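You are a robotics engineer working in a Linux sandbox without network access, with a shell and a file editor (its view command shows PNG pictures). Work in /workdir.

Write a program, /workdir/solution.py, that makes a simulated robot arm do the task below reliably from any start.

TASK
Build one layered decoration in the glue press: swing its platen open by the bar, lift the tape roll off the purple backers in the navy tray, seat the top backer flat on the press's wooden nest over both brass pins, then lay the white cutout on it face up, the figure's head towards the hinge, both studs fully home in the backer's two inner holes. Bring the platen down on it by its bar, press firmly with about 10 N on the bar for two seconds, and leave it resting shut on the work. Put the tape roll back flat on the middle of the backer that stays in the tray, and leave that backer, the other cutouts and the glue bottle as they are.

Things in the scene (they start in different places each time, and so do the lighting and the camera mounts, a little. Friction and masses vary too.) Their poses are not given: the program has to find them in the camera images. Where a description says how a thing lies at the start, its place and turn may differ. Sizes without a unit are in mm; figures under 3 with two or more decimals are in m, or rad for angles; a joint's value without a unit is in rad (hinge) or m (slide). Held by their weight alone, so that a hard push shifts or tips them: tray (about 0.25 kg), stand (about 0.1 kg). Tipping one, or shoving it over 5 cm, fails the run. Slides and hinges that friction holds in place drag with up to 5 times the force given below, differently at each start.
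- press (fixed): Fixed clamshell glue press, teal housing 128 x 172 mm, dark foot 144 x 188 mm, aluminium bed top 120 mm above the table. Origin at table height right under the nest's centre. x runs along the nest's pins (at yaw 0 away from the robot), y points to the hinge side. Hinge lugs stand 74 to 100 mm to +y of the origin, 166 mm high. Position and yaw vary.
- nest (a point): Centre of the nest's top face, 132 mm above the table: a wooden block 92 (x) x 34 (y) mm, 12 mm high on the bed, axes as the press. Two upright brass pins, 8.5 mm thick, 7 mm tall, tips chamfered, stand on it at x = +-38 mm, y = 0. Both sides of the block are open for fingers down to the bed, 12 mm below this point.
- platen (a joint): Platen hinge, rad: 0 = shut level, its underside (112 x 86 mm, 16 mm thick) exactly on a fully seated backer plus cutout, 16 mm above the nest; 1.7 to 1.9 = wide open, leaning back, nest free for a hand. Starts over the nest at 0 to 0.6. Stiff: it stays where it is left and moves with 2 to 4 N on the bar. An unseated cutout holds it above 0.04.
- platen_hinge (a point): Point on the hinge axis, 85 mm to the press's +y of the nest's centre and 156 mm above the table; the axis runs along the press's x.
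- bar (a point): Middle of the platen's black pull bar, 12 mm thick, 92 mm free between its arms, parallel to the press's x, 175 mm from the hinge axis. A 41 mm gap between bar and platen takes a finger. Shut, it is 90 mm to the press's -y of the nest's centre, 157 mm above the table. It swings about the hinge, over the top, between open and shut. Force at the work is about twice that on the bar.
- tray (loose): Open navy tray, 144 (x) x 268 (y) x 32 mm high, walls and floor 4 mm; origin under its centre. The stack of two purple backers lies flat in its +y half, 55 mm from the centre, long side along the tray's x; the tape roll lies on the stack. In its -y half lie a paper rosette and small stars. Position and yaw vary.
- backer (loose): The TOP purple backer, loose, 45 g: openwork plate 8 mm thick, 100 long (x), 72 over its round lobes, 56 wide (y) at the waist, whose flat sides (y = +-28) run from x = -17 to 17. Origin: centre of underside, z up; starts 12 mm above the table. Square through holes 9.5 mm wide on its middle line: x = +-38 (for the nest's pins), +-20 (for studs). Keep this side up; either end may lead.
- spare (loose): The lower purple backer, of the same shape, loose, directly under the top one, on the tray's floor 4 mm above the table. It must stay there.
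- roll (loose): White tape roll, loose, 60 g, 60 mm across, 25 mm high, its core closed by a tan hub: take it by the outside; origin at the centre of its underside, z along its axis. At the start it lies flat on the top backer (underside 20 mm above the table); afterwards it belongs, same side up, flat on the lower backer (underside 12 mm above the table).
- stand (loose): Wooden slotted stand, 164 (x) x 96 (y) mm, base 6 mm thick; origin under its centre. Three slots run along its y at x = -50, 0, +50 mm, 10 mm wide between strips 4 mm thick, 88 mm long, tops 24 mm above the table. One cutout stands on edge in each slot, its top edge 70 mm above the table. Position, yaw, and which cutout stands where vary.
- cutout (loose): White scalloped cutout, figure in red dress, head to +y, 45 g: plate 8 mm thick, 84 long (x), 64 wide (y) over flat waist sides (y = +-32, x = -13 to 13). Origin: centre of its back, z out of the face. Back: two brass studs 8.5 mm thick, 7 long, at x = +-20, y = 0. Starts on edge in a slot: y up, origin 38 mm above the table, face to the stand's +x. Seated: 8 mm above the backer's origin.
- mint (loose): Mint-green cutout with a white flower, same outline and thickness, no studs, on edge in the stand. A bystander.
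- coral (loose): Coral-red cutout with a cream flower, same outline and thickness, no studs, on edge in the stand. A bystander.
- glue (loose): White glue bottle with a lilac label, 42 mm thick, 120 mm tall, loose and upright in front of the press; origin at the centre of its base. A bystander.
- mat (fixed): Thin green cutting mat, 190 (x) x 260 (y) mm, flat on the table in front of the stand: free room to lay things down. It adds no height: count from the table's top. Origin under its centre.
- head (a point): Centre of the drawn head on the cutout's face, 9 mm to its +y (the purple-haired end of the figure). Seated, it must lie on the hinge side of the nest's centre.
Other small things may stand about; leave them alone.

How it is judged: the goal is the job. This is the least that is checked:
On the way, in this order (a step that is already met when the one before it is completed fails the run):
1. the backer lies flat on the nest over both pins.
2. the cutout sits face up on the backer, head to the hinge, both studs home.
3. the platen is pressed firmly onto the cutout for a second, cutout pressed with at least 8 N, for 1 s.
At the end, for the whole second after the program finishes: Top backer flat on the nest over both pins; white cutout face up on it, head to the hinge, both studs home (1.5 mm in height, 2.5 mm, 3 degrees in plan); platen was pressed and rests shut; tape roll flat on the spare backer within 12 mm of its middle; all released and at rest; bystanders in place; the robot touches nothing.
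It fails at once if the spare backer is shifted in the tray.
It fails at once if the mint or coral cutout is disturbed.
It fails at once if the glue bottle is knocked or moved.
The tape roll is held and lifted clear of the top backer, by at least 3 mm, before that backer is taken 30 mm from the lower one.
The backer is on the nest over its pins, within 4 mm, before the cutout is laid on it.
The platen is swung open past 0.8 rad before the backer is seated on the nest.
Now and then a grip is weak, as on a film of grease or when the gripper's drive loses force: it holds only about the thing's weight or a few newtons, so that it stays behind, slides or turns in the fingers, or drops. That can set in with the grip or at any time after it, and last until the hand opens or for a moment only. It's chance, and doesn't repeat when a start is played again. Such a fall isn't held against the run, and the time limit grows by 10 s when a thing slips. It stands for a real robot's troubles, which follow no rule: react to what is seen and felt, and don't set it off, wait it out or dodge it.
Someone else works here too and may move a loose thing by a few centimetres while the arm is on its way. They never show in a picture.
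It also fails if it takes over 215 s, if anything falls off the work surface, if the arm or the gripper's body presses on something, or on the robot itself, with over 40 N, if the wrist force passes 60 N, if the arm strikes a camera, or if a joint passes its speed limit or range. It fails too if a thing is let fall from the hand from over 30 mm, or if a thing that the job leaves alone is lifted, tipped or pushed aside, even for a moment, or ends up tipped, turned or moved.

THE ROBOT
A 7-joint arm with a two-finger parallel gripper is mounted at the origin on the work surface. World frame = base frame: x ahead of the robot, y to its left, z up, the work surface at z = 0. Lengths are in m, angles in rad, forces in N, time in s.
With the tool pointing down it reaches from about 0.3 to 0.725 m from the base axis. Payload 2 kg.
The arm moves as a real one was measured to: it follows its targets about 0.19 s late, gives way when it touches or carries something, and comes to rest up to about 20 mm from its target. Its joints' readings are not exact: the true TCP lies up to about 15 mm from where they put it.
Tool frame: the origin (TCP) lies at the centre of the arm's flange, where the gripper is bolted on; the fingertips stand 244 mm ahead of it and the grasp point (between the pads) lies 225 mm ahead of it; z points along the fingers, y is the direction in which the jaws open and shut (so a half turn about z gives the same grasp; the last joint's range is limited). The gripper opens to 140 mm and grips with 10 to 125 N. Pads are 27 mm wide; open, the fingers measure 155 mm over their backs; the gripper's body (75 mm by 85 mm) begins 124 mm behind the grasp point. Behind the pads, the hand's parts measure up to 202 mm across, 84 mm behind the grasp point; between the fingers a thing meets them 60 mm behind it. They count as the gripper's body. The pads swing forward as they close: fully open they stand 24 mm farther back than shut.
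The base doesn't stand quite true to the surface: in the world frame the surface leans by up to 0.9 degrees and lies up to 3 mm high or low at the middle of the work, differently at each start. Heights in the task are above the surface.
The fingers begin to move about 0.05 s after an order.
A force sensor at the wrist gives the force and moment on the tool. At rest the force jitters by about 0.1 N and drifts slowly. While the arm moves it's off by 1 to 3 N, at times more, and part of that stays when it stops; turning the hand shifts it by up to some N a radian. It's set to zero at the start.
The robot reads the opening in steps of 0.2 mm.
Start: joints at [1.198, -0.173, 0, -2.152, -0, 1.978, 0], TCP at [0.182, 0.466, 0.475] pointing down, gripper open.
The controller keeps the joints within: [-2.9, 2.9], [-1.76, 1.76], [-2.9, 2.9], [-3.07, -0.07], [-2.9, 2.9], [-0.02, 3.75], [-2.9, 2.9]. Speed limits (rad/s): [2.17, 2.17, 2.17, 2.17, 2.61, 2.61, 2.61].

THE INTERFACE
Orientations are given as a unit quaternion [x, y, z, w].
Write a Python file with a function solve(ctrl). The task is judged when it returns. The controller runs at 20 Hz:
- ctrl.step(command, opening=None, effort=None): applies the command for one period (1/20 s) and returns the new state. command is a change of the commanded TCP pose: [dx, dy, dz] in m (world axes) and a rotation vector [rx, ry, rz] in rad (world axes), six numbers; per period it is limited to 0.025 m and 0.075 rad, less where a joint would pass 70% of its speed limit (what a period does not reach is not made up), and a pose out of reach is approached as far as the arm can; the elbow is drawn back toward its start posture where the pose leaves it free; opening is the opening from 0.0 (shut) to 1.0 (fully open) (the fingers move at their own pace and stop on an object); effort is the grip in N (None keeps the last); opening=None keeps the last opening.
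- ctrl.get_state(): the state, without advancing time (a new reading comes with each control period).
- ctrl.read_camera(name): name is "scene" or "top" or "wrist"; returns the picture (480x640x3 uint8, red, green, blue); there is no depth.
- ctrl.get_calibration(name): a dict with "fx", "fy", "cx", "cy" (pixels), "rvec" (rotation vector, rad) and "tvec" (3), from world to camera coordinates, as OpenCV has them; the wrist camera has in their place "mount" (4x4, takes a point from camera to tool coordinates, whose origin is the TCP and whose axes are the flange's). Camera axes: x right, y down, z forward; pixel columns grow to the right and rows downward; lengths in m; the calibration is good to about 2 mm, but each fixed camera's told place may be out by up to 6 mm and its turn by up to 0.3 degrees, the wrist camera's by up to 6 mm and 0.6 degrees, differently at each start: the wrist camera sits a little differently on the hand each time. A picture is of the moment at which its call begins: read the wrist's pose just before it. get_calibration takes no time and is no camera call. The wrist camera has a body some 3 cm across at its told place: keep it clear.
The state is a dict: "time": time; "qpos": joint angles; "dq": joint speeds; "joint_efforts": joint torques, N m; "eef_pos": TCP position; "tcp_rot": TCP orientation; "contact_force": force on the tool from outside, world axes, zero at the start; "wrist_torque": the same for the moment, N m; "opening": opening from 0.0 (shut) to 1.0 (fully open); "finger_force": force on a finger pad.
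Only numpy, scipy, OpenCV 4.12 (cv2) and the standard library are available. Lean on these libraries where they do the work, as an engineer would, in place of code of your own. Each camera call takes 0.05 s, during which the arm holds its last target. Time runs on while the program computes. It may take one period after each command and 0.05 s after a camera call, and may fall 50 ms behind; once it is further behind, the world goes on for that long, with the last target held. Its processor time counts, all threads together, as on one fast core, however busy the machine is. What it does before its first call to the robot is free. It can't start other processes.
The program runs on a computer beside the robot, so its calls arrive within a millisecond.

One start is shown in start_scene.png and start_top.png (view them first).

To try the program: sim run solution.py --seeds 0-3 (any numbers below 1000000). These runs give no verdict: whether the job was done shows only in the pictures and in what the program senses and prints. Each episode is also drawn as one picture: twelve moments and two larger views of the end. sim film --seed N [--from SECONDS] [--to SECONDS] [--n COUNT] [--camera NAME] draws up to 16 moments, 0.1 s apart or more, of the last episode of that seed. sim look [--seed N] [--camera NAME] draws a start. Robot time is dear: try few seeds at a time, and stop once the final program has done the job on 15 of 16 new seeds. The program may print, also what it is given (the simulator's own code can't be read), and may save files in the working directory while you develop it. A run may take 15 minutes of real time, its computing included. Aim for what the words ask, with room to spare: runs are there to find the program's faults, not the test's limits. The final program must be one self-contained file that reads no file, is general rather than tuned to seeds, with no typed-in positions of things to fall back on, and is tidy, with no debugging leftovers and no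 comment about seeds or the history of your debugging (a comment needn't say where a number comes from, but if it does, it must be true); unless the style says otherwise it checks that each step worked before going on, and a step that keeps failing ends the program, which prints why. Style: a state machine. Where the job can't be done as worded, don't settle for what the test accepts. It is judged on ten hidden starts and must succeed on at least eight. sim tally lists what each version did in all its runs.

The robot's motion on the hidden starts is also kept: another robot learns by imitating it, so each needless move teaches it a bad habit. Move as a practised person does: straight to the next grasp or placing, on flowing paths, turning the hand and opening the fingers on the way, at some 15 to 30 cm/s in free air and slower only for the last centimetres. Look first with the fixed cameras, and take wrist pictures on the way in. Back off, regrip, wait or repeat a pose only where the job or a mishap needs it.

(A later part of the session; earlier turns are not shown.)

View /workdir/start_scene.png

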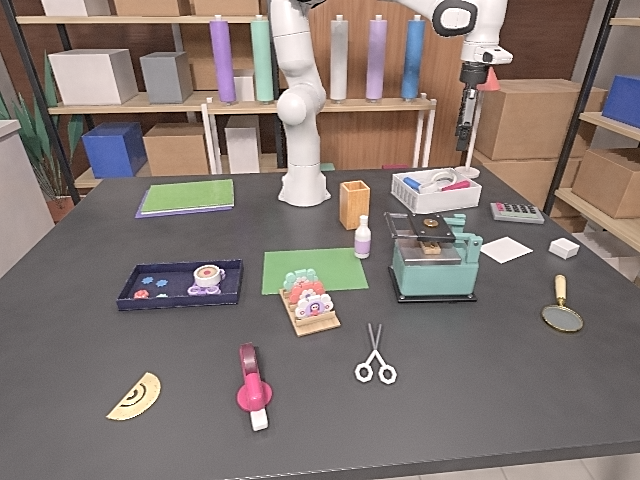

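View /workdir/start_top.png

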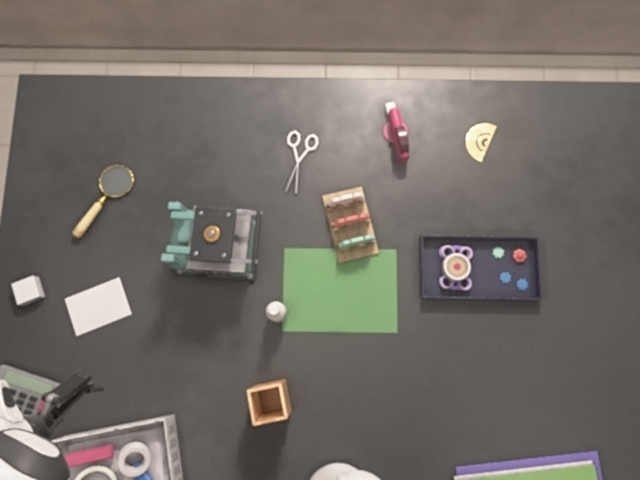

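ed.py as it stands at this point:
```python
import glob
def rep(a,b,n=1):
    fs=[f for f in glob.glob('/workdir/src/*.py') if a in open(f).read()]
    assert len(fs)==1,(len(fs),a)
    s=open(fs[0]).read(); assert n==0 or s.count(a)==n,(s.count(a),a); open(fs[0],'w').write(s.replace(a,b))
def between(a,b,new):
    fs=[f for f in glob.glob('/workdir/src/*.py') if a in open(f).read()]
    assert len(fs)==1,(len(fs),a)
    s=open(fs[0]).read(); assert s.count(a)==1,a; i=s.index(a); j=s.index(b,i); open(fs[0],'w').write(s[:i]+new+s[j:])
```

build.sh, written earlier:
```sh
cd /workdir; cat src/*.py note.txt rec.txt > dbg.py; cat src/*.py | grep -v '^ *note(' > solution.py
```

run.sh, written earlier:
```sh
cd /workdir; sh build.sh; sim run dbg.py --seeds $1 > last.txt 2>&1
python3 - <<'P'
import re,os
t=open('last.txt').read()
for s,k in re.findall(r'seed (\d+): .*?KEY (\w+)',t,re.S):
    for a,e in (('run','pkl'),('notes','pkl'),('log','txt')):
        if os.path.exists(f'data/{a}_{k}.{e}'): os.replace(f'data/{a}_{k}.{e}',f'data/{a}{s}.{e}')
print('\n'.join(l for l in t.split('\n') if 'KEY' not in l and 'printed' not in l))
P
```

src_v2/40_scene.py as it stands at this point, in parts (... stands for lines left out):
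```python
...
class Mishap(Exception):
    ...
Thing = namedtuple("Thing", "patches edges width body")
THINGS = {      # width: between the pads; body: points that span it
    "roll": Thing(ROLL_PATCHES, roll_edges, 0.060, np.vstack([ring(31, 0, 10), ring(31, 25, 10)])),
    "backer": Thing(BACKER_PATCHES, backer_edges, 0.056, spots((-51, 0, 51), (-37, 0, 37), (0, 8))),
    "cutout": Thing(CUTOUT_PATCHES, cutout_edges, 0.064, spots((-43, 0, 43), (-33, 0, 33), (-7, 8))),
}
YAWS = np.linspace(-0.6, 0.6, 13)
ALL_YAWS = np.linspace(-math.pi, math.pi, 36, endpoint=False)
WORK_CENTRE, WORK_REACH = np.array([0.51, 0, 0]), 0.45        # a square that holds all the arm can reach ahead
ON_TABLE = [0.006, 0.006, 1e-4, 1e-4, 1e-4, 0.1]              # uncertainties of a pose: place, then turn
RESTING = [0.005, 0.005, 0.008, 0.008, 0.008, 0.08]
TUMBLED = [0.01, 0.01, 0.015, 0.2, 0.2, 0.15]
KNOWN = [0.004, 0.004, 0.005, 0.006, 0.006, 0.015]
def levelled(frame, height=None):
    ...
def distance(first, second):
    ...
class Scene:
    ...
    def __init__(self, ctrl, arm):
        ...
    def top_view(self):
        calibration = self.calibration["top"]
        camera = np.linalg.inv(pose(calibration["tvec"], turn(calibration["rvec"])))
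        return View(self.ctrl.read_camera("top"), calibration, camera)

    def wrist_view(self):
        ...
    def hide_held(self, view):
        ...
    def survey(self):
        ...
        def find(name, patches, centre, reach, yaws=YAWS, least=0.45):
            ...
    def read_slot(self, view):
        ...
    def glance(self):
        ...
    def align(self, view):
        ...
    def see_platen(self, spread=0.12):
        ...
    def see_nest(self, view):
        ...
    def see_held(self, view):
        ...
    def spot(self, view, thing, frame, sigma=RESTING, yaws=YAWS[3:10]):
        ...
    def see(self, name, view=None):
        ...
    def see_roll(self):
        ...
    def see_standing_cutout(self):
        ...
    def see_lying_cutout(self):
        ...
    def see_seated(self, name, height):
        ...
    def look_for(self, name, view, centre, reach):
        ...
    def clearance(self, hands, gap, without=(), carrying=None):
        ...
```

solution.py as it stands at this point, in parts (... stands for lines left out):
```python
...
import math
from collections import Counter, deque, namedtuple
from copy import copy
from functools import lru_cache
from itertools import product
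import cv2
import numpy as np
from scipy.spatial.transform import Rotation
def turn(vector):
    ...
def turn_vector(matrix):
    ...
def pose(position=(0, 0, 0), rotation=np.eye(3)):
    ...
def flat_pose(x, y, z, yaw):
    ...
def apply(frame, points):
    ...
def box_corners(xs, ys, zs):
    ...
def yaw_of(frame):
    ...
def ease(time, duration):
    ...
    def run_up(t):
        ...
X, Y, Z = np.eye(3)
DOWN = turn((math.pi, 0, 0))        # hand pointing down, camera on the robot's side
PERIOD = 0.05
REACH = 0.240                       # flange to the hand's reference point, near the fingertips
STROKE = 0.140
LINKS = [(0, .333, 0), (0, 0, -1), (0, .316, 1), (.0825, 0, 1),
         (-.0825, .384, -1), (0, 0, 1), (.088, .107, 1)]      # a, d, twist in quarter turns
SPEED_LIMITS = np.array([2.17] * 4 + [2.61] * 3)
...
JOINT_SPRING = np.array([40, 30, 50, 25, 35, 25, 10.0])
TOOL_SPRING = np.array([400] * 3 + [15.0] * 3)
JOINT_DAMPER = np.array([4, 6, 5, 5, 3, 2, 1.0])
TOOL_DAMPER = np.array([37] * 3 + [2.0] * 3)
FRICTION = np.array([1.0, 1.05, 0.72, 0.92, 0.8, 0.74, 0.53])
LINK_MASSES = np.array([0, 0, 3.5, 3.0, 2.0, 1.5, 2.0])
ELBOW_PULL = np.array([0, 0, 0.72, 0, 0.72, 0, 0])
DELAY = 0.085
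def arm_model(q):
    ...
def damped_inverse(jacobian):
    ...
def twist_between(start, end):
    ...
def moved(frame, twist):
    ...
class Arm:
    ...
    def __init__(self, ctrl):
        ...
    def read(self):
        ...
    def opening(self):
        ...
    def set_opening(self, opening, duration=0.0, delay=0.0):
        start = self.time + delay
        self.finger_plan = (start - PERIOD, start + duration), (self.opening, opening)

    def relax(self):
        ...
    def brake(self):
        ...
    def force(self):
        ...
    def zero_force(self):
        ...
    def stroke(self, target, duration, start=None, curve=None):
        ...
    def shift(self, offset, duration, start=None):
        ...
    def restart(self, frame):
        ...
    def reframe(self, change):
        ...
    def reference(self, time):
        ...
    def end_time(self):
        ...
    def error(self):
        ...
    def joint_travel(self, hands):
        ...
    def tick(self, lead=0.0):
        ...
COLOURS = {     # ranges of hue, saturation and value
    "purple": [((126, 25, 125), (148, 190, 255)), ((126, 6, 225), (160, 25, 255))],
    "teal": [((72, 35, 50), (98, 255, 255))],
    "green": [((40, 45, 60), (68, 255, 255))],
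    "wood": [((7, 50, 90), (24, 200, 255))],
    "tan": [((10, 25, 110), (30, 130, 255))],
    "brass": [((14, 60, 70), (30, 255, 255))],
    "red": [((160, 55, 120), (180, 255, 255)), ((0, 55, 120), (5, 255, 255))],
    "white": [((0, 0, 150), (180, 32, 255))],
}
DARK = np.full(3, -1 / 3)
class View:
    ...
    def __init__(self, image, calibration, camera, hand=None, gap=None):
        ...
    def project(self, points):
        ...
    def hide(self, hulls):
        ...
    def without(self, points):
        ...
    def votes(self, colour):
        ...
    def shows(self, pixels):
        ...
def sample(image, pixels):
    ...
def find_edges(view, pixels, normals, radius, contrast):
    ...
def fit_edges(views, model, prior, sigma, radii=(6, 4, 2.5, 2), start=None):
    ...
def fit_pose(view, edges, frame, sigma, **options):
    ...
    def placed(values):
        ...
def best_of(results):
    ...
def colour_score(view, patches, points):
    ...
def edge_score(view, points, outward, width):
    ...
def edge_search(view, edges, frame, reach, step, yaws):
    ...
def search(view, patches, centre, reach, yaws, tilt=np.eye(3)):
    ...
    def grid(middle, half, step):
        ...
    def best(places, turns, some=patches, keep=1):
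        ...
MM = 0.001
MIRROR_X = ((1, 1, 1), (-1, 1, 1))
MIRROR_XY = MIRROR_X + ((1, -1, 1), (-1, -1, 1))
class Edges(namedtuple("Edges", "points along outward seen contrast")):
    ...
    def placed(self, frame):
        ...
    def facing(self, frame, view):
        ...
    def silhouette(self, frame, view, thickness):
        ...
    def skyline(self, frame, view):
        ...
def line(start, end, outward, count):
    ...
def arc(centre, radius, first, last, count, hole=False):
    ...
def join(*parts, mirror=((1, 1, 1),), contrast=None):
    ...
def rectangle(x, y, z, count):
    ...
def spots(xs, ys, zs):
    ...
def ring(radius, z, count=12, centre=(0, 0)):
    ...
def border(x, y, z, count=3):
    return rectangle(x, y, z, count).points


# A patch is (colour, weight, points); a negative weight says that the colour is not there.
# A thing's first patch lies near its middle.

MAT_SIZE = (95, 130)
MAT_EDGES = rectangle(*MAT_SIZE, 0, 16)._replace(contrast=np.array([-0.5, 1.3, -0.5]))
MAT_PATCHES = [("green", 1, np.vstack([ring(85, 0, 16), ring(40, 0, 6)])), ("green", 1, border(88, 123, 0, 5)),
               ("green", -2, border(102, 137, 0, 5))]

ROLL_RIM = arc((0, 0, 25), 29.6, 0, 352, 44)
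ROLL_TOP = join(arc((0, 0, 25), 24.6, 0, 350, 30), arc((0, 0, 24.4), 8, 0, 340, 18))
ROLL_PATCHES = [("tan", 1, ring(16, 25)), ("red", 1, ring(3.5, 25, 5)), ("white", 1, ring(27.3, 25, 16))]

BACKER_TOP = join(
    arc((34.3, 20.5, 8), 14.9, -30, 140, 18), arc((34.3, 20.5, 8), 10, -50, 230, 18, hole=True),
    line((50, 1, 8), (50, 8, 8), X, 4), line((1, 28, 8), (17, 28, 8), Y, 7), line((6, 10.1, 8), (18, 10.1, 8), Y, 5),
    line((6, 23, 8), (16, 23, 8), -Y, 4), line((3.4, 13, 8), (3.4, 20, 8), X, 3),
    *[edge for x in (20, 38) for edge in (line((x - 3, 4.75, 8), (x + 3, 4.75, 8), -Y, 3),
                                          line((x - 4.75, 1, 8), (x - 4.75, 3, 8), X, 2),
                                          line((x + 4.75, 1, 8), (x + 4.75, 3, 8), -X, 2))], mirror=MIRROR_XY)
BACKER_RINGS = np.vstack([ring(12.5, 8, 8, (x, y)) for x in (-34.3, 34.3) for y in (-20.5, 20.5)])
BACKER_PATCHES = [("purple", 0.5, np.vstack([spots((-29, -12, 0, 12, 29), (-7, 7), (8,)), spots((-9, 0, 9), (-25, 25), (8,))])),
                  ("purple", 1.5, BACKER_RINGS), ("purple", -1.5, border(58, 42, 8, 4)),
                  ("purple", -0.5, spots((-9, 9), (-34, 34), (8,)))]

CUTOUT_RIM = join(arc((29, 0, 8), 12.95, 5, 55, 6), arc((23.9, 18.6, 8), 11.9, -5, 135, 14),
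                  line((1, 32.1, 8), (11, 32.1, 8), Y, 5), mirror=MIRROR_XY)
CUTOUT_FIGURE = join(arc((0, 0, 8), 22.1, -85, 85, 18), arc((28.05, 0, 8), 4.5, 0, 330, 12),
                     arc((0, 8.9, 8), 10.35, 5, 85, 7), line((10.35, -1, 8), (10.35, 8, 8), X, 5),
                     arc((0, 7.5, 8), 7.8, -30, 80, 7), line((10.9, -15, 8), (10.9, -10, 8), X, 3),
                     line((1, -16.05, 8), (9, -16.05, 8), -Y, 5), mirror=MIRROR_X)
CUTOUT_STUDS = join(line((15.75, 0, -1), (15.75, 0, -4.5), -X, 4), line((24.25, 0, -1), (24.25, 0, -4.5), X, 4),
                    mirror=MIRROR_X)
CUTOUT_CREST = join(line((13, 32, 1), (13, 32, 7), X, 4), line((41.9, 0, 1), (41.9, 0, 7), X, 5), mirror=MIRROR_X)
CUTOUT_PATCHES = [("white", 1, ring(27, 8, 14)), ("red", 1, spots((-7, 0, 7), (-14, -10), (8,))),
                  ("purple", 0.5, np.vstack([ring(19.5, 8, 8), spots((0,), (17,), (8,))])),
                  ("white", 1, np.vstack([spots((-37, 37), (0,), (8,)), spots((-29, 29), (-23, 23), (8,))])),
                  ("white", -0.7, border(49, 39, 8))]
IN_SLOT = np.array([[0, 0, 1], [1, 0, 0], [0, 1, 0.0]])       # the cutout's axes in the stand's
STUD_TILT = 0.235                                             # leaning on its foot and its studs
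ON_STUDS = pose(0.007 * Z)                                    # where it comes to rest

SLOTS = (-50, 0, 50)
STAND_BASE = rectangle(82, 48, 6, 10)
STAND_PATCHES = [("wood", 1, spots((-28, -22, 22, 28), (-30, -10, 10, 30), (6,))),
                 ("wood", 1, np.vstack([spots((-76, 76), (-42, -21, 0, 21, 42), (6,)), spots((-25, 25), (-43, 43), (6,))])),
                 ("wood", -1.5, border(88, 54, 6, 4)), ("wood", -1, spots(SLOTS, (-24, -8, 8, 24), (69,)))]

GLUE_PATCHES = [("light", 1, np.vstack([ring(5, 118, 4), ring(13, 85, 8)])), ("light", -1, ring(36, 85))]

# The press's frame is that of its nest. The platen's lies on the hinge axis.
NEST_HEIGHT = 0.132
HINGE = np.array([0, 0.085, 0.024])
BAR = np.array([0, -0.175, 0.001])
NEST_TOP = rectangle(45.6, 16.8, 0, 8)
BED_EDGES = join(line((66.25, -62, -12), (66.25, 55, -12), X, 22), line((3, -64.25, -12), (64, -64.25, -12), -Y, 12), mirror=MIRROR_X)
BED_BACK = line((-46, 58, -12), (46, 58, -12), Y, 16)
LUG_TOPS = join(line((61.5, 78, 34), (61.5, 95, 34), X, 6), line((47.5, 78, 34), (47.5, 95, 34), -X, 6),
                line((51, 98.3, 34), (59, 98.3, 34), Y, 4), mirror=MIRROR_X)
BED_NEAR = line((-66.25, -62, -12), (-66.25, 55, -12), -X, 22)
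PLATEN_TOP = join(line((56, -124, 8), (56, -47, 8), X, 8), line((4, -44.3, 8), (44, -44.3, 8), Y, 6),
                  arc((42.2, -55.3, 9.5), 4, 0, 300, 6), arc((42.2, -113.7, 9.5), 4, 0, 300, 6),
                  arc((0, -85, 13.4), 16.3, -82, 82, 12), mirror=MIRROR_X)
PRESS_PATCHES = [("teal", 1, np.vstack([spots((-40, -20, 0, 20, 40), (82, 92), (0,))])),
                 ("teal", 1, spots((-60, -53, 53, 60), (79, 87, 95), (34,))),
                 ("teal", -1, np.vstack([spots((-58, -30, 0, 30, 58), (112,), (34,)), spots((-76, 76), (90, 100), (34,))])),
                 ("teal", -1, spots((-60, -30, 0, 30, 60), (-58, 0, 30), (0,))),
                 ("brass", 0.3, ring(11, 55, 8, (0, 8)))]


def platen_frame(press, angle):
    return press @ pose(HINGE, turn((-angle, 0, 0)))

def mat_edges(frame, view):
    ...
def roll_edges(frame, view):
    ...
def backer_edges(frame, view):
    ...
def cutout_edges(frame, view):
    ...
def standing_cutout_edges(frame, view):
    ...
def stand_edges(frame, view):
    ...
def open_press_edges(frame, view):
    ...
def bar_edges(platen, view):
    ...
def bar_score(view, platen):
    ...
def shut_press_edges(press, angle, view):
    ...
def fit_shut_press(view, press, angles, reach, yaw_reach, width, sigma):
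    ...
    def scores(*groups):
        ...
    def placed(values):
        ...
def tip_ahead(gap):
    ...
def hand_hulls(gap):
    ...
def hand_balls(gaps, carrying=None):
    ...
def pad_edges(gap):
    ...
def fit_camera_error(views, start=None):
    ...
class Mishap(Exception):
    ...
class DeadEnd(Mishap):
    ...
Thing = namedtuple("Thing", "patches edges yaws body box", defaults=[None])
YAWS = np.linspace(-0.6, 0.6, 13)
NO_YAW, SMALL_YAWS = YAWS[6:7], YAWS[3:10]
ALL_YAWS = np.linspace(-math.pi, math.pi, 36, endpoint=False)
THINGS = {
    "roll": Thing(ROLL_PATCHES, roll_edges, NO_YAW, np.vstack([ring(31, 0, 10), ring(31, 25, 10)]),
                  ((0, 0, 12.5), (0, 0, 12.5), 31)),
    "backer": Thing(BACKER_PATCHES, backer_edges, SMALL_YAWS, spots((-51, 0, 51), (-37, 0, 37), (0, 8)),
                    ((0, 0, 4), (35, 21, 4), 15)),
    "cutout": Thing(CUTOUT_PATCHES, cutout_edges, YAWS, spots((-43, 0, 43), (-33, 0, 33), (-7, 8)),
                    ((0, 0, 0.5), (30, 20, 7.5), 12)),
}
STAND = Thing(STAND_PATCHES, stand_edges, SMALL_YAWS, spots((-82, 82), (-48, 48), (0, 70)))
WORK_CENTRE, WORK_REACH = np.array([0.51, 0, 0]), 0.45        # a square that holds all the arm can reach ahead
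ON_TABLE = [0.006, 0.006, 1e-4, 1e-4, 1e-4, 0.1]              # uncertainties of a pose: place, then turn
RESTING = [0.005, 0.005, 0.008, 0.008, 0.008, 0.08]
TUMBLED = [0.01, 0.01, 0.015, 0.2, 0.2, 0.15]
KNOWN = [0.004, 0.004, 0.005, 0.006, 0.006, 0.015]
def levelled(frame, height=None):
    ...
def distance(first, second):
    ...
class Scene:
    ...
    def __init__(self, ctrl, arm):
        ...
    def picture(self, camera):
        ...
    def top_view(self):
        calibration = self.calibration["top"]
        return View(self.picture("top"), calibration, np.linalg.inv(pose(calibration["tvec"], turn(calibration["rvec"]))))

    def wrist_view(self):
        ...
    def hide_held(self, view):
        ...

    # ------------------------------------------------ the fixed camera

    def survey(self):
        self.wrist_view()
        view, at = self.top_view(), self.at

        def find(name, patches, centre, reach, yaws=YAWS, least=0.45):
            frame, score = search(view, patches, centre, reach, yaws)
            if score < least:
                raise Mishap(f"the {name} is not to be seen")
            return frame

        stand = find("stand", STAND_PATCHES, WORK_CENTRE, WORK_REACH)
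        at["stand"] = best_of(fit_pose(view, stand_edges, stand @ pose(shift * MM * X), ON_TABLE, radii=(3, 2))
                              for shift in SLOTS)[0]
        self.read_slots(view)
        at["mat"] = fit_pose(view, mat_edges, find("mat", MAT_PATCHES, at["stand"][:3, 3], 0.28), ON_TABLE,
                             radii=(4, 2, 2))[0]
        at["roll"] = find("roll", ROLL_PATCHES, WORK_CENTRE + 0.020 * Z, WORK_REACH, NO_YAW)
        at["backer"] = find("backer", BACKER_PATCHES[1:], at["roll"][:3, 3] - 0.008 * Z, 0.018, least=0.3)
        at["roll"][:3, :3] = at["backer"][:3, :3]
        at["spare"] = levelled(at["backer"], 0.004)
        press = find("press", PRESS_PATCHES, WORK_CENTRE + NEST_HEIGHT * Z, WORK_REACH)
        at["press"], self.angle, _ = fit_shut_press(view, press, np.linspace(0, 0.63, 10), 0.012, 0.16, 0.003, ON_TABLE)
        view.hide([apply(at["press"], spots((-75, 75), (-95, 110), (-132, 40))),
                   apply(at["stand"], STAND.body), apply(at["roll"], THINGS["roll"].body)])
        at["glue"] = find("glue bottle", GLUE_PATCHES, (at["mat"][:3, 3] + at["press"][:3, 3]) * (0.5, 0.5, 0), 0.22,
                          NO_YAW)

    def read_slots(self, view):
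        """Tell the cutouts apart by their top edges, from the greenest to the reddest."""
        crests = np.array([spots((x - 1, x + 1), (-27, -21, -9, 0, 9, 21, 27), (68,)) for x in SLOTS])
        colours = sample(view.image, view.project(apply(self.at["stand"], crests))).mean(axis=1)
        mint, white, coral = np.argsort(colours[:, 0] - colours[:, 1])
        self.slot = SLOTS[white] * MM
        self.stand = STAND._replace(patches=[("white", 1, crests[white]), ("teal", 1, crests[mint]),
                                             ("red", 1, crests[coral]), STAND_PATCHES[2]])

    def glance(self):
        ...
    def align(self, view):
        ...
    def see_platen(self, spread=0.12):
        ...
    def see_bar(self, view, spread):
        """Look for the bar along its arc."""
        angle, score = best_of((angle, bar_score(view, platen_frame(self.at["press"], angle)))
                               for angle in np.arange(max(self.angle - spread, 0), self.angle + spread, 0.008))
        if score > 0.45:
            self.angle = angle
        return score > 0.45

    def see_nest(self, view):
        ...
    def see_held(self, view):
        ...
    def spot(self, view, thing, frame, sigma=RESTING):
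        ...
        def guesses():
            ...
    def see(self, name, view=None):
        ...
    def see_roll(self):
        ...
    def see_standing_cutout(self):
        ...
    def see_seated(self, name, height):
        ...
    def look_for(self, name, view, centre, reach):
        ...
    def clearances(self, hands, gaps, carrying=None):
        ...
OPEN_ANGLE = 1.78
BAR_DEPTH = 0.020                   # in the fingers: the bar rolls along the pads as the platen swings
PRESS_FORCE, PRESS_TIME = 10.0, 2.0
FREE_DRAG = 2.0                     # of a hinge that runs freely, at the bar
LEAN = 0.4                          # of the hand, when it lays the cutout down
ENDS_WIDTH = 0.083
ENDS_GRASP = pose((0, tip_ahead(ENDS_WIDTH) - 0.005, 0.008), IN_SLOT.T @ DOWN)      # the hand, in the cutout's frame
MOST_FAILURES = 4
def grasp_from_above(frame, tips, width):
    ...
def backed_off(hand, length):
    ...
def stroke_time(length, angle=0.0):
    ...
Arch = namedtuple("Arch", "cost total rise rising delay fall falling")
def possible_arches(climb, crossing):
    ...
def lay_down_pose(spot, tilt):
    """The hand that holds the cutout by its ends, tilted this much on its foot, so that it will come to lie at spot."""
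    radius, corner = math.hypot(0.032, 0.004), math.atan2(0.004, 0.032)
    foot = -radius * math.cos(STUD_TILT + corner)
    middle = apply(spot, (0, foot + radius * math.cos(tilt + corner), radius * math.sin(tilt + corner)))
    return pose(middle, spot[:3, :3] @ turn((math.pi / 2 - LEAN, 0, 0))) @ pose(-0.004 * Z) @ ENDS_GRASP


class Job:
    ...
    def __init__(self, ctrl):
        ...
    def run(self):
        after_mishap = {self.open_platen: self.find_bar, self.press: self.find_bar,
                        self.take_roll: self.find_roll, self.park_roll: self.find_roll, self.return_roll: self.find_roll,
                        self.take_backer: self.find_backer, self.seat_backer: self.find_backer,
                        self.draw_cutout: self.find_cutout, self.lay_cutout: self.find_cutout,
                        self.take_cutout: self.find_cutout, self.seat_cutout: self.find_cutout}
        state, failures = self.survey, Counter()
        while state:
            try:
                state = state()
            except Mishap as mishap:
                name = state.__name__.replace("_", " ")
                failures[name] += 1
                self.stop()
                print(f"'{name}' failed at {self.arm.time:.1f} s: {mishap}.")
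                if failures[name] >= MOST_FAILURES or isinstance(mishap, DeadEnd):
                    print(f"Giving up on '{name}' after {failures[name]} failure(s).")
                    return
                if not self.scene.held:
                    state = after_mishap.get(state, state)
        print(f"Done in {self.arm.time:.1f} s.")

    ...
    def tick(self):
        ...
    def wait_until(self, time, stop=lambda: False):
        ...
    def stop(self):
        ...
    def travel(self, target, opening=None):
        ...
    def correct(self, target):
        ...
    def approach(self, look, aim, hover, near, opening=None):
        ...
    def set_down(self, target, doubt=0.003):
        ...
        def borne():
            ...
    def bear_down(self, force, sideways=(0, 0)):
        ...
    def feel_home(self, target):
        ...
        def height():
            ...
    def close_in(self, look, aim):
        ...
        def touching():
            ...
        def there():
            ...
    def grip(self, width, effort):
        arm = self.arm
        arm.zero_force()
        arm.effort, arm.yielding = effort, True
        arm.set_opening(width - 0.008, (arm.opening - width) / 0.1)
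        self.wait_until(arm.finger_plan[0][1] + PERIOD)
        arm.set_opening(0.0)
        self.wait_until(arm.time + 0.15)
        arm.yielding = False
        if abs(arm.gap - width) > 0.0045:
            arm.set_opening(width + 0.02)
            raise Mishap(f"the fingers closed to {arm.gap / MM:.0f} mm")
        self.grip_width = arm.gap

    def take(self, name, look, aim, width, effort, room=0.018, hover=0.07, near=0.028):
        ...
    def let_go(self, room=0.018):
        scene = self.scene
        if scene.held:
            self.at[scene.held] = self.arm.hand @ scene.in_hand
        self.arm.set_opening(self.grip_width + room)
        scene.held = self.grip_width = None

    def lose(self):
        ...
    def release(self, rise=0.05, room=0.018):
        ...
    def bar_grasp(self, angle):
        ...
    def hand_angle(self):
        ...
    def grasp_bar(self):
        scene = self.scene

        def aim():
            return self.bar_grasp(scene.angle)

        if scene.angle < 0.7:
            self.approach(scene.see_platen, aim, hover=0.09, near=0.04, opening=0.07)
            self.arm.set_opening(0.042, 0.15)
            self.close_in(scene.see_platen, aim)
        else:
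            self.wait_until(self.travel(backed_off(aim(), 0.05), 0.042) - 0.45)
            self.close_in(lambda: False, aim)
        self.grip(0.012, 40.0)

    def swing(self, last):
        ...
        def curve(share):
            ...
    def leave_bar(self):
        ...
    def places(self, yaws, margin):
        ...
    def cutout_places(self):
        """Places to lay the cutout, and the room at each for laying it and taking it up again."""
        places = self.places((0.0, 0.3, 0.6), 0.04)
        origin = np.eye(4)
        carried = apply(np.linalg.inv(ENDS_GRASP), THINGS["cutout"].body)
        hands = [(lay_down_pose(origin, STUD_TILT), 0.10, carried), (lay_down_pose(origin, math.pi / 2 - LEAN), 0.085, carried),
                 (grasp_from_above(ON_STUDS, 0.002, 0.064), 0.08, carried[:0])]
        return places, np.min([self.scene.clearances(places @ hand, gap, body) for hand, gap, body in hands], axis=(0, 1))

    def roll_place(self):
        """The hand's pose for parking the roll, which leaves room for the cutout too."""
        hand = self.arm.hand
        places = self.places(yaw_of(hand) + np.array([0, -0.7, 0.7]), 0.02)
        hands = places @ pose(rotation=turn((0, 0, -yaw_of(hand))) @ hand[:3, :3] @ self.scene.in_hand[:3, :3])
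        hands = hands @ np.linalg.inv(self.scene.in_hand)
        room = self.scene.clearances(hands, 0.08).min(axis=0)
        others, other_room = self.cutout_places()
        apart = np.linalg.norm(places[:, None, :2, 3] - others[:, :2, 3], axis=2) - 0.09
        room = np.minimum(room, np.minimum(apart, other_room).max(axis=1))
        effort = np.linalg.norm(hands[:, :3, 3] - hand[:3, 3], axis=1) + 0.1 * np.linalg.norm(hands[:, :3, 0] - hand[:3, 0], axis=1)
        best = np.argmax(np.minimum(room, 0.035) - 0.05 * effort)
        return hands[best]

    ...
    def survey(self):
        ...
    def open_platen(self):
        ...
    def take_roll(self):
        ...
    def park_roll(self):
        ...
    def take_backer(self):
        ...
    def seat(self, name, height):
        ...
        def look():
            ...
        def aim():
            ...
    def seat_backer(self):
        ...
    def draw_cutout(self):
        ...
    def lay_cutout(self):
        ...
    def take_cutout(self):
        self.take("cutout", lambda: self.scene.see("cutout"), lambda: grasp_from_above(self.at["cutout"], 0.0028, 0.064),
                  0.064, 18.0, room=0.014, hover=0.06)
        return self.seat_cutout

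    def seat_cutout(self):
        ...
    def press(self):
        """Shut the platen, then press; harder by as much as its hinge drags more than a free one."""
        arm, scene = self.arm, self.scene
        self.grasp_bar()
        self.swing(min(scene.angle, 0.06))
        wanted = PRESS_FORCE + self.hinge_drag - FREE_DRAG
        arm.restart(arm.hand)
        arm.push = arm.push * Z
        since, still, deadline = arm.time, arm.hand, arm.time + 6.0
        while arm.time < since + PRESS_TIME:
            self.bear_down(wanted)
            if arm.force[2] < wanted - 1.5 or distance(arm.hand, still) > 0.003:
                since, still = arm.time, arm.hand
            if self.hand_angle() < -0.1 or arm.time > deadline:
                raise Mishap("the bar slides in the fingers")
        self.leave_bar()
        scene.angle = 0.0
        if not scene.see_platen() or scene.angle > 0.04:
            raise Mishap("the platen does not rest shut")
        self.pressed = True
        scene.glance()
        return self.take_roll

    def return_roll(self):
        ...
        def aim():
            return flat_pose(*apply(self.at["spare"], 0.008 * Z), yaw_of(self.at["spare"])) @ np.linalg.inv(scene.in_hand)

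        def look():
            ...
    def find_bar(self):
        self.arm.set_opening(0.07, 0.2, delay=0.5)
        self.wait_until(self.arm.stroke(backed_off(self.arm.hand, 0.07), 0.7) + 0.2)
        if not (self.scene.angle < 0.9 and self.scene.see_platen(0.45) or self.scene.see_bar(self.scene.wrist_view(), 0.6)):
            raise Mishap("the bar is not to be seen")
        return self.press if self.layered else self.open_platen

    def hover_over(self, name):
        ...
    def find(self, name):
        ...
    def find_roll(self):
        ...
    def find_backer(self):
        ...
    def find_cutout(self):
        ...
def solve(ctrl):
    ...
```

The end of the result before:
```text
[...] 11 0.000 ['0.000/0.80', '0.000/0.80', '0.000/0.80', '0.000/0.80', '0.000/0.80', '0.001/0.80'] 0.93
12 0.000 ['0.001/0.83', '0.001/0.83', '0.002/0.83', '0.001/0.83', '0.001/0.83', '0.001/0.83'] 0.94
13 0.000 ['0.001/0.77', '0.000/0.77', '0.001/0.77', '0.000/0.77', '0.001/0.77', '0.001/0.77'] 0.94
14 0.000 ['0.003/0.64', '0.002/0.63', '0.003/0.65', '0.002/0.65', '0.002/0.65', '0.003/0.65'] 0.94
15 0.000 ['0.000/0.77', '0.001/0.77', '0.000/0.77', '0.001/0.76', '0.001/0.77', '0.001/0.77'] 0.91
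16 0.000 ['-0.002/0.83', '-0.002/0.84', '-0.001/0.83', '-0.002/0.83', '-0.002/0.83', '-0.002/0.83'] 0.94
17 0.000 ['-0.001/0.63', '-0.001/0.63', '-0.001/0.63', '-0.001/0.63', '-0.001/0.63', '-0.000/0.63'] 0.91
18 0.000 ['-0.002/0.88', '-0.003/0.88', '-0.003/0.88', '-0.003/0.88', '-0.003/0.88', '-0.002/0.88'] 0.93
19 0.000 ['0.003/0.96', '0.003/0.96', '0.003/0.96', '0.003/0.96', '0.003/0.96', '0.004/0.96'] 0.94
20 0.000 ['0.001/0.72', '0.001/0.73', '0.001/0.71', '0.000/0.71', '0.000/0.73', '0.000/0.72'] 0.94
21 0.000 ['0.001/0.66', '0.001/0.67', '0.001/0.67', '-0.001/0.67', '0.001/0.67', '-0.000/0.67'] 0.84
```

```bash
cd /workdir && cat > p7.py <<'E'
from ed import *
rep('''yaws=YAWS, least=0.45):''','''yaws=YAWS, least=0.35):''')
rep('''0.018, least=0.3)''','''0.018, least=0.15)''')
rep('''        at["mat"] = fit_pose(view, mat_edges, find("mat", MAT_PATCHES, at["stand"][:3, 3], 0.28), ON_TABLE,
                             radii=(4, 2, 2))[0]''','''        at["mat"] = fit_pose(view, mat_edges, find("mat", MAT_PATCHES, at["stand"][:3, 3], 0.28), ON_TABLE)[0]''')
rep('''        if score > 0.45:
            self.angle = angle
        return score > 0.45''','''        if score > 0.52:
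            self.angle = angle
        return score > 0.52''')
rep('''BACKER_PATCHES = [("purple", 0.5, np.vstack([spots((-29, -12, 0, 12, 29), (-7, 7), (8,)), spots((-9, 0, 9), (-25, 25), (8,))])),
                  ("purple", 1.5, BACKER_RINGS), ("purple", -1.5, border(58, 42, 8, 4)),
                  ("purple", -0.5, spots((-9, 9), (-34, 34), (8,)))]''','''BACKER_MIDDLE = np.vstack([spots((-29, -12, 0, 12, 29), (-7, 7), (8,)), spots((-9, 0, 9), (-25, 25), (8,))])
BACKER_PATCHES = [("purple", 0.5, BACKER_MIDDLE), ("purple", 1.5, BACKER_RINGS), ("purple", -1.5, border(58, 42, 8, 4)),
                  ("purple", -0.5, spots((-9, 9), (-34, 34), (8,)))]''')
rep('''STAND_PATCHES = [("wood", 1, spots((-28, -22, 22, 28), (-30, -10, 10, 30), (6,))),
                 ("wood", 1, np.vstack([spots((-76, 76), (-42, -21, 0, 21, 42), (6,)), spots((-25, 25), (-43, 43), (6,))])),
                 ("wood", -1.5, border(88, 54, 6, 4)), ("wood", -1, spots(SLOTS, (-24, -8, 8, 24), (69,)))]''','''STAND_MARGIN = np.vstack([spots((-76, 76), (-42, -21, 0, 21, 42), (6,)), spots((-25, 25), (-43, 43), (6,))])
AROUND_STAND = ("wood", -1.5, border(88, 54, 6, 4))
STAND_PATCHES = [("wood", 1, spots((-28, -22, 22, 28), (-30, -10, 10, 30), (6,))), ("wood", 1, STAND_MARGIN),
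                 AROUND_STAND, ("wood", -1, spots(SLOTS, (-24, -8, 8, 24), (69,)))]''')
rep('''crests[coral]), STAND_PATCHES[2]])''','''crests[coral]), AROUND_STAND])''')
rep('''BED_EDGES = join(line((66.25, -62, -12), (66.25, 55, -12), X, 22), line((3, -64.25, -12), (64, -64.25, -12), -Y, 12), mirror=MIRROR_X)''','''BED_EDGES = join(line((66.25, -62, -12), (66.25, 55, -12), X, 22),
                 line((3, -64.25, -12), (64, -64.25, -12), -Y, 12), mirror=MIRROR_X)''')
rep('''PRESS_PATCHES = [("teal", 1, np.vstack([spots((-40, -20, 0, 20, 40), (82, 92), (0,))])),
                 ("teal", 1, spots((-60, -53, 53, 60), (79, 87, 95), (34,))),
                 ("teal", -1, np.vstack([spots((-58, -30, 0, 30, 58), (112,), (34,)), spots((-76, 76), (90, 100), (34,))])),
''','''BEHIND_LUGS = np.vstack([spots((-58, -30, 0, 30, 58), (112,), (34,)), spots((-76, 76), (90, 100), (34,))])
PRESS_PATCHES = [("teal", 1, spots((-40, -20, 0, 20, 40), (82, 92), (0,))),
                 ("teal", 1, spots((-60, -53, 53, 60), (79, 87, 95), (34,))), ("teal", -1, BEHIND_LUGS),
''')
rep('''        return View(self.picture("top"), calibration, np.linalg.inv(pose(calibration["tvec"], turn(calibration["rvec"]))))''','''        camera = np.linalg.inv(pose(calibration["tvec"], turn(calibration["rvec"])))
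        return View(self.picture("top"), calibration, camera)''')
rep('''        after_mishap = {self.open_platen: self.find_bar, self.press: self.find_bar,
                        self.take_roll: self.find_roll, self.park_roll: self.find_roll, self.return_roll: self.find_roll,
                        self.take_backer: self.find_backer, self.seat_backer: self.find_backer,
                        self.draw_cutout: self.find_cutout, self.lay_cutout: self.find_cutout,
                        self.take_cutout: self.find_cutout, self.seat_cutout: self.find_cutout}
''','''        recoveries = {self.find_bar: (self.open_platen, self.press),
                      self.find_roll: (self.take_roll, self.park_roll, self.return_roll),
                      self.find_backer: (self.take_backer, self.seat_backer),
                      self.find_cutout: (self.draw_cutout, self.lay_cutout, self.take_cutout, self.seat_cutout)}
        after_mishap = {step: recovery for recovery, steps in recoveries.items() for step in steps}
''')
rep('''        self.wait_until(arm.finger_plan[0][1] + PERIOD)''','''        self.wait_until(closed + PERIOD)''')
rep('''        arm.set_opening(width - 0.008, (arm.opening - width) / 0.1)''','''        closed = arm.set_opening(width - 0.008, (arm.opening - width) / 0.1)''')
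rep('''        start = self.time + delay
        self.finger_plan = (start - PERIOD, start + duration), (self.opening, opening)
''','''        """Plan the fingers' way to this opening. Returns the time at which it ends."""
        start = self.time + delay
        self.finger_plan = (start - PERIOD, start + duration), (self.opening, opening)
        return start + duration
''')
rep('''        hands = [(lay_down_pose(origin, STUD_TILT), 0.10, carried), (lay_down_pose(origin, math.pi / 2 - LEAN), 0.085, carried),
                 (grasp_from_above(ON_STUDS, 0.002, 0.064), 0.08, carried[:0])]
        return places, np.min([self.scene.clearances(places @ hand, gap, body) for hand, gap, body in hands], axis=(0, 1))
''','''        hands = [(lay_down_pose(origin, math.pi / 2 - LEAN), 0.085, carried),
                 (lay_down_pose(origin, STUD_TILT), 0.10, carried),
                 (grasp_from_above(ON_STUDS, 0.002, 0.064), 0.08, carried[:0])]
        rooms = [self.scene.clearances(places @ hand, gap, body) for hand, gap, body in hands]
        return places, np.min(rooms, axis=(0, 1))
''')
rep('''        effort = np.linalg.norm(hands[:, :3, 3] - hand[:3, 3], axis=1) + 0.1 * np.linalg.norm(hands[:, :3, 0] - hand[:3, 0], axis=1)
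''','''        effort = np.linalg.norm(hands[:, :3] - hand[:3], axis=1) @ (0.1, 0, 0, 1)      # turning and travelling
''')
rep('''        self.take("cutout", lambda: self.scene.see("cutout"), lambda: grasp_from_above(self.at["cutout"], 0.0028, 0.064),
                  0.064, 18.0, room=0.014, hover=0.06)''','''        scene = self.scene
        self.take("cutout", lambda: scene.see("cutout"), lambda: grasp_from_above(self.at["cutout"], 0.0028, 0.064),
                  0.064, 18.0, room=0.014, hover=0.06)''')
rep('''            return flat_pose(*apply(self.at["spare"], 0.008 * Z), yaw_of(self.at["spare"])) @ np.linalg.inv(scene.in_hand)''','''            return levelled(self.at["spare"] @ pose(0.008 * Z)) @ np.linalg.inv(scene.in_hand)''')
rep('''        self.arm.set_opening(0.07, 0.2, delay=0.5)
        self.wait_until(self.arm.stroke(backed_off(self.arm.hand, 0.07), 0.7) + 0.2)
        if not (self.scene.angle < 0.9 and self.scene.see_platen(0.45) or self.scene.see_bar(self.scene.wrist_view(), 0.6)):''','''        arm, scene = self.arm, self.scene
        arm.set_opening(0.07, 0.2, delay=0.5)
        self.wait_until(arm.stroke(backed_off(arm.hand, 0.07), 0.7) + 0.2)
        if not (scene.angle < 0.9 and scene.see_platen(0.45) or scene.see_bar(scene.wrist_view(), 0.6)):''')
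rep('''"""The hand that holds the cutout by its ends, tilted this much on its foot, so that it will come to lie at spot."""''','''"""The hand that holds the cutout by its ends, tilted this much on its foot, so that it comes to lie at spot."""''')
E
python3 p7.py && sh build.sh && awk 'length>120{print FILENAME": "FNR": "length}' solution.py; python3 -m pyflakes solution.py 2>&1 | head; python3 - <<'E'
import ast,re
s=open('solution.py').read();t=ast.parse(s)
names=set()
for n in ast.walk(t):
    if isinstance(n,(ast.FunctionDef,ast.ClassDef)): names.add(n.name)
    if isinstance(n,ast.Name) and isinstance(n.ctx,ast.Store): names.add(n.id)
    if isinstance(n,ast.Attribute) and isinstance(n.ctx,ast.Store): names.add(n.attr)
    if isinstance(n,ast.alias): names.add(n.name)
print([x for x in names if len(re.findall(r'\b'+x+r'\b',s))<2])
for f in ast.walk(t):
    if isinstance(f,ast.FunctionDef):
        st={n.id for n in ast.walk(f) if isinstance(n,ast.Name) and isinstance(n.ctx,ast.Store)}|{a.arg for a in f.args.args}
        ld={n.id for n in ast.walk(f) if isinstance(n,ast.Name) and isinstance(n.ctx,ast.Load)}
        if st-ld-{'_','self'}: print(f.name,st-ld)
E
sh run.sh 14,15,19,22
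```

```text
['numpy']
mat_edges {'view'}
standing_cutout_edges {'view'}
seed 14: ran (57.95 s, 0.5 s of it while the program computed)
  peaks (forces smoothed over 0.04 s; joint_speed as a share of its limit): {'wrist_N': 15.54, 'joint_speed': 0.49}
    'return roll' failed at 53.4 s: the target is not where it should be.
    Done in 56.4 s.
seed 15: ran (62.23 s, 0.33 s of it while the program computed)
  peaks (forces smoothed over 0.04 s; joint_speed as a share of its limit): {'wrist_N': 16.49, 'joint_speed': 0.51}
    Done in 60.7 s.
seed 19: ran (61.13 s, 0.58 s of it while the program computed)
  peaks (forces smoothed over 0.04 s; joint_speed as a share of its limit): {'wrist_N': 16.54, 'joint_speed': 0.52}
    Done in 59.6 s.
seed 22: ran (56.28 s, 0.38 s of it while the program computed)
  peaks (forces smoothed over 0.04 s; joint_speed as a share of its limit): {'wrist_N': 16.01, 'joint_speed': 0.51}
    Done in 54.8 s.
seed 14 drawn, picture: /workdir/pics/film_52_14.png
seed 15 drawn, picture: /workdir/pics/film_52_15.png
seed 19 drawn, picture: /workdir/pics/film_52_19.png
seed 22 drawn, picture: /workdir/pics/film_52_22.png
4 run
```

```bash
cd /workdir && tail -42 data/log14.txt | cut -c1-150; grep -E "down|entered|home|seated|final|pressed" data/log15.txt data/log19.txt data/log22.txt | cut -c1-150
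```

View /workdir/pics/film_52_19.png

```text
 39.30 STATE press
 39.30 travel [1.49 1.4  0.19 1.24 0.4  0.02 0.54] 1.003
 41.80 grip 10.000 40.288 [-0.6 -2.7  2.2] [ 0.   0.7  0.  -0.1  1.9  0.7]
 44.55 drag 6.878
 44.55 closed 0.079 8.121
 47.25 pressed 0.015 [-1.1 -1.1 16.1] [  0.      0.    -13.554]
 48.25 platen 0.771 [549.7 276.1 131.6 | 0.000 0.006 0.188] 0.000
 48.35 STATE take_roll
 48.35 travel [1.81 1.81 0.   0.45 0.   0.13 1.27] 1.815
 49.80 fit 0.939 1.000
 49.80 spot 0.939 [369.9 -106.4 -1.6 | -0.000 -0.000 0.055]
 50.35 fit 0.914 1.000
 50.35 spot 0.914 [369.6 -106.8 -2.8 | -0.000 -0.001 0.055]
 51.00 fit 0.850 1.000
 51.00 spot 0.850 [369.8 -105.6 -4.2 | -0.000 -0.001 0.055]
 51.85 grip 59.100 15.320 [0.1 0.  0.2] [-0.9  0.3  0.3  0.8  1.8 -0.1]
 51.85 STATE return_roll
 51.85 travel [1.27 1.27 0.1  0.83 0.2  0.   0.45] 1.074
 52.75 held 0.746 [-0.6 0.2 -7.3 | 0.001 0.001 -0.000]
 52.75 fit 0.429 0.233
 52.75 fit 0.387 0.242
 52.80 fit 0.469 0.221
 52.80 spot 0.469 [502.0 -154.3 3.6 | -0.000 -0.000 0.020]
 53.05 held 0.761 [-0.6 0.2 -7.1 | 0.001 0.000 -0.000]
 53.05 fit 0.370 0.185
 53.05 fit 0.145 0.282
 53.05 fit 0.165 0.099
 53.05 spot 0.370 [505.1 -158.2 -13.0 | 0.000 -0.000 0.074]
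 53.35 STATE return_roll
 53.35 travel [0.56 0.57 0.   0.57 0.   0.   0.45] 0.574
 53.55 held 0.803 [-0.7 0.2 -7.2 | 0.001 0.001 -0.000]
 53.55 fit 0.935 0.304
 53.55 spot 0.935 [502.8 -160.9 2.5 | 0.000 0.000 0.050]
 54.25 held 0.775 [-0.6 0.2 -7.0 | 0.002 0.000 -0.000]
 54.25 fit 0.917 0.318
 54.25 spot 0.917 [502.7 -160.2 2.4 | 0.000 -0.000 0.050]
 55.10 down [ 0.2 -0.2  0.1 -0.4 -0.6 -0.2] [-0.5  0.5  3. ]
 56.45 fit 0.938 1.000
 56.45 spot 0.938 [503.5 -162.6 12.2 | -0.000 -0.000 0.050]
 56.45 fit 0.935 0.376
 56.45 spot 0.935 [502.8 -161.3 2.2 | 0.000 -0.000 0.050]
 56.45 final [0.7 -1.4 10.1 | -0.000 0.000 -0.000]
data/log15.txt: 15.78 down [-0.1  0.9 -6.  -0.7 -0.1  1.5] [-1.5 -1.2  3.1]
data/log15.txt: 23.73 down [ 1.1 -0.2  9.2 -1.6 -5.   3.4] [-0.4 -0.8  2.6]
data/log15.txt: 24.48 entered [-2.4 -0.   5.7 -1.9  8.1 -2. ]
data/log15.txt: 24.93 home [-2.4  0.3  2.1 -3.3 10.   0.2] [-0.7  0.3  6.9]
data/log15.txt: 25.58 seated 0.779 [-1.1 0.0 1.4 | 0.033 -0.053 -0.004] -0.001
data/log15.txt: 33.35 down [ 0.6 -1.1 -1.9 -2.7 -3.5 -0.7] [-0.9  0.1  2.7]
data/log15.txt: 42.80 down [-0.8 -0.1  0.8  0.3  0.5  0. ] [-1.1 -0.2  3.5]
data/log15.txt: 43.20 home [-0.7  0.1  0.7  1.2  0.4 -0.2] [-0.9 -0.5  6.9]
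data/log15.txt: 43.85 seated 0.804 [0.1 -0.4 0.9 | 0.010 -0.046 -0.000] 0.000
data/log15.txt: 51.55 pressed 0.009 [-2.7 -1.1 17.1] [  0.      0.    -13.871]
data/log15.txt: 59.40 down [ 0.5 -0.2  1.7 -0.6 -1.4  0.6] [-0.3  0.5  3.4]
data/log15.txt: 60.75 final [0.8 -0.5 9.2 | 0.000 0.000 0.002]
data/log19.txt: 15.28 down [ 0.3 -0.3 -3.9 -0.1 -0.6 -0.9] [-1.4 -0.3  6.2]
data/log19.txt: 23.77 down [-0.5 -0.   0.2 -0.4  0.9 -0.1] [-1.1 -0.4  3.5]
data/log19.txt: 24.23 home [-0.7 -0.  -0.4 -1.1  1.4 -0.4] [-0.6 -0.1  6.8]
data/log19.txt: 24.88 seated 0.779 [-0.1 -0.2 0.2 | 0.021 -0.019 -0.006] 0.001
data/log19.txt: 32.49 down [ 0.7 -0.1 -1.  -0.4 -1.7 -0.8] [-0.6  0.2  2.9]
data/log19.txt: 41.23 down [-0.1  0.7 -2.1  1.8 -0.4  1.2] [-0.9 -0.3  3.6]
data/log19.txt: 41.67 home [-0.   0.8 -2.4  1.9 -0.8  0.9] [-0.1 -0.1  6.7]
data/log19.txt: 42.33 seated 0.799 [-0.1 0.6 0.2 | 0.007 -0.026 -0.005] 0.003
data/log19.txt: 50.42 pressed 0.008 [-1.7 -1.8 16.3] [  0.      0.    -14.391]
data/log19.txt: 58.27 down [ 0.5 -0.4  0.2 -0.5 -1.4  0.1] [-0.5  0.4  3.4]
data/log19.txt: 59.62 final [0.2 -0.7 10.0 | 0.000 -0.000 -0.003]
data/log22.txt: 14.35 down [ 0.2  0.1 -2.8  0.1 -0.6 -0.5] [-0.6 -0.2  5.8]
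data/log22.txt: 21.40 down [ 0.4  0.6  0.4  1.  -1.6  0.6] [-0.7 -0.2  3.9]
data/log22.txt: 21.65 home [ 0.4  0.6  0.2  0.5 -1.8 -0.3] [-1.2 -0.6  6.5]
data/log22.txt: 22.30 seated 0.884 [0.9 0.3 -0.5 | -0.008 -0.021 0.001] -0.001
data/log22.txt: 29.02 down [ 0.2 -1.2 -0.9 -0.4 -2.3 -1.5] [-0.3  0.5  3. ]
data/log22.txt: 37.92 down [ 0.4  0.4  0.   1.  -1.2  0.1] [-0.5  0.2  3.3]
data/log22.txt: 38.27 home [ 0.3  0.3 -0.1  1.5 -0.7  0.1] [-1.1 -0.1  6.9]
data/log22.txt: 38.92 seated 0.785 [0.4 0.1 0.3 | 0.006 -0.018 -0.003] 0.000
data/log22.txt: 46.62 pressed 0.018 [-2.6 -0.9 16.7] [  0.      0.    -13.264]
data/log22.txt: 53.47 down [ 0.2 -0.4 -0.7 -0.6 -0.5  0.3] [-1.   0.8  4.9]
data/log22.txt: 54.82 final [0.1 -1.4 10.5 | 0.000 -0.001 -0.005]
```

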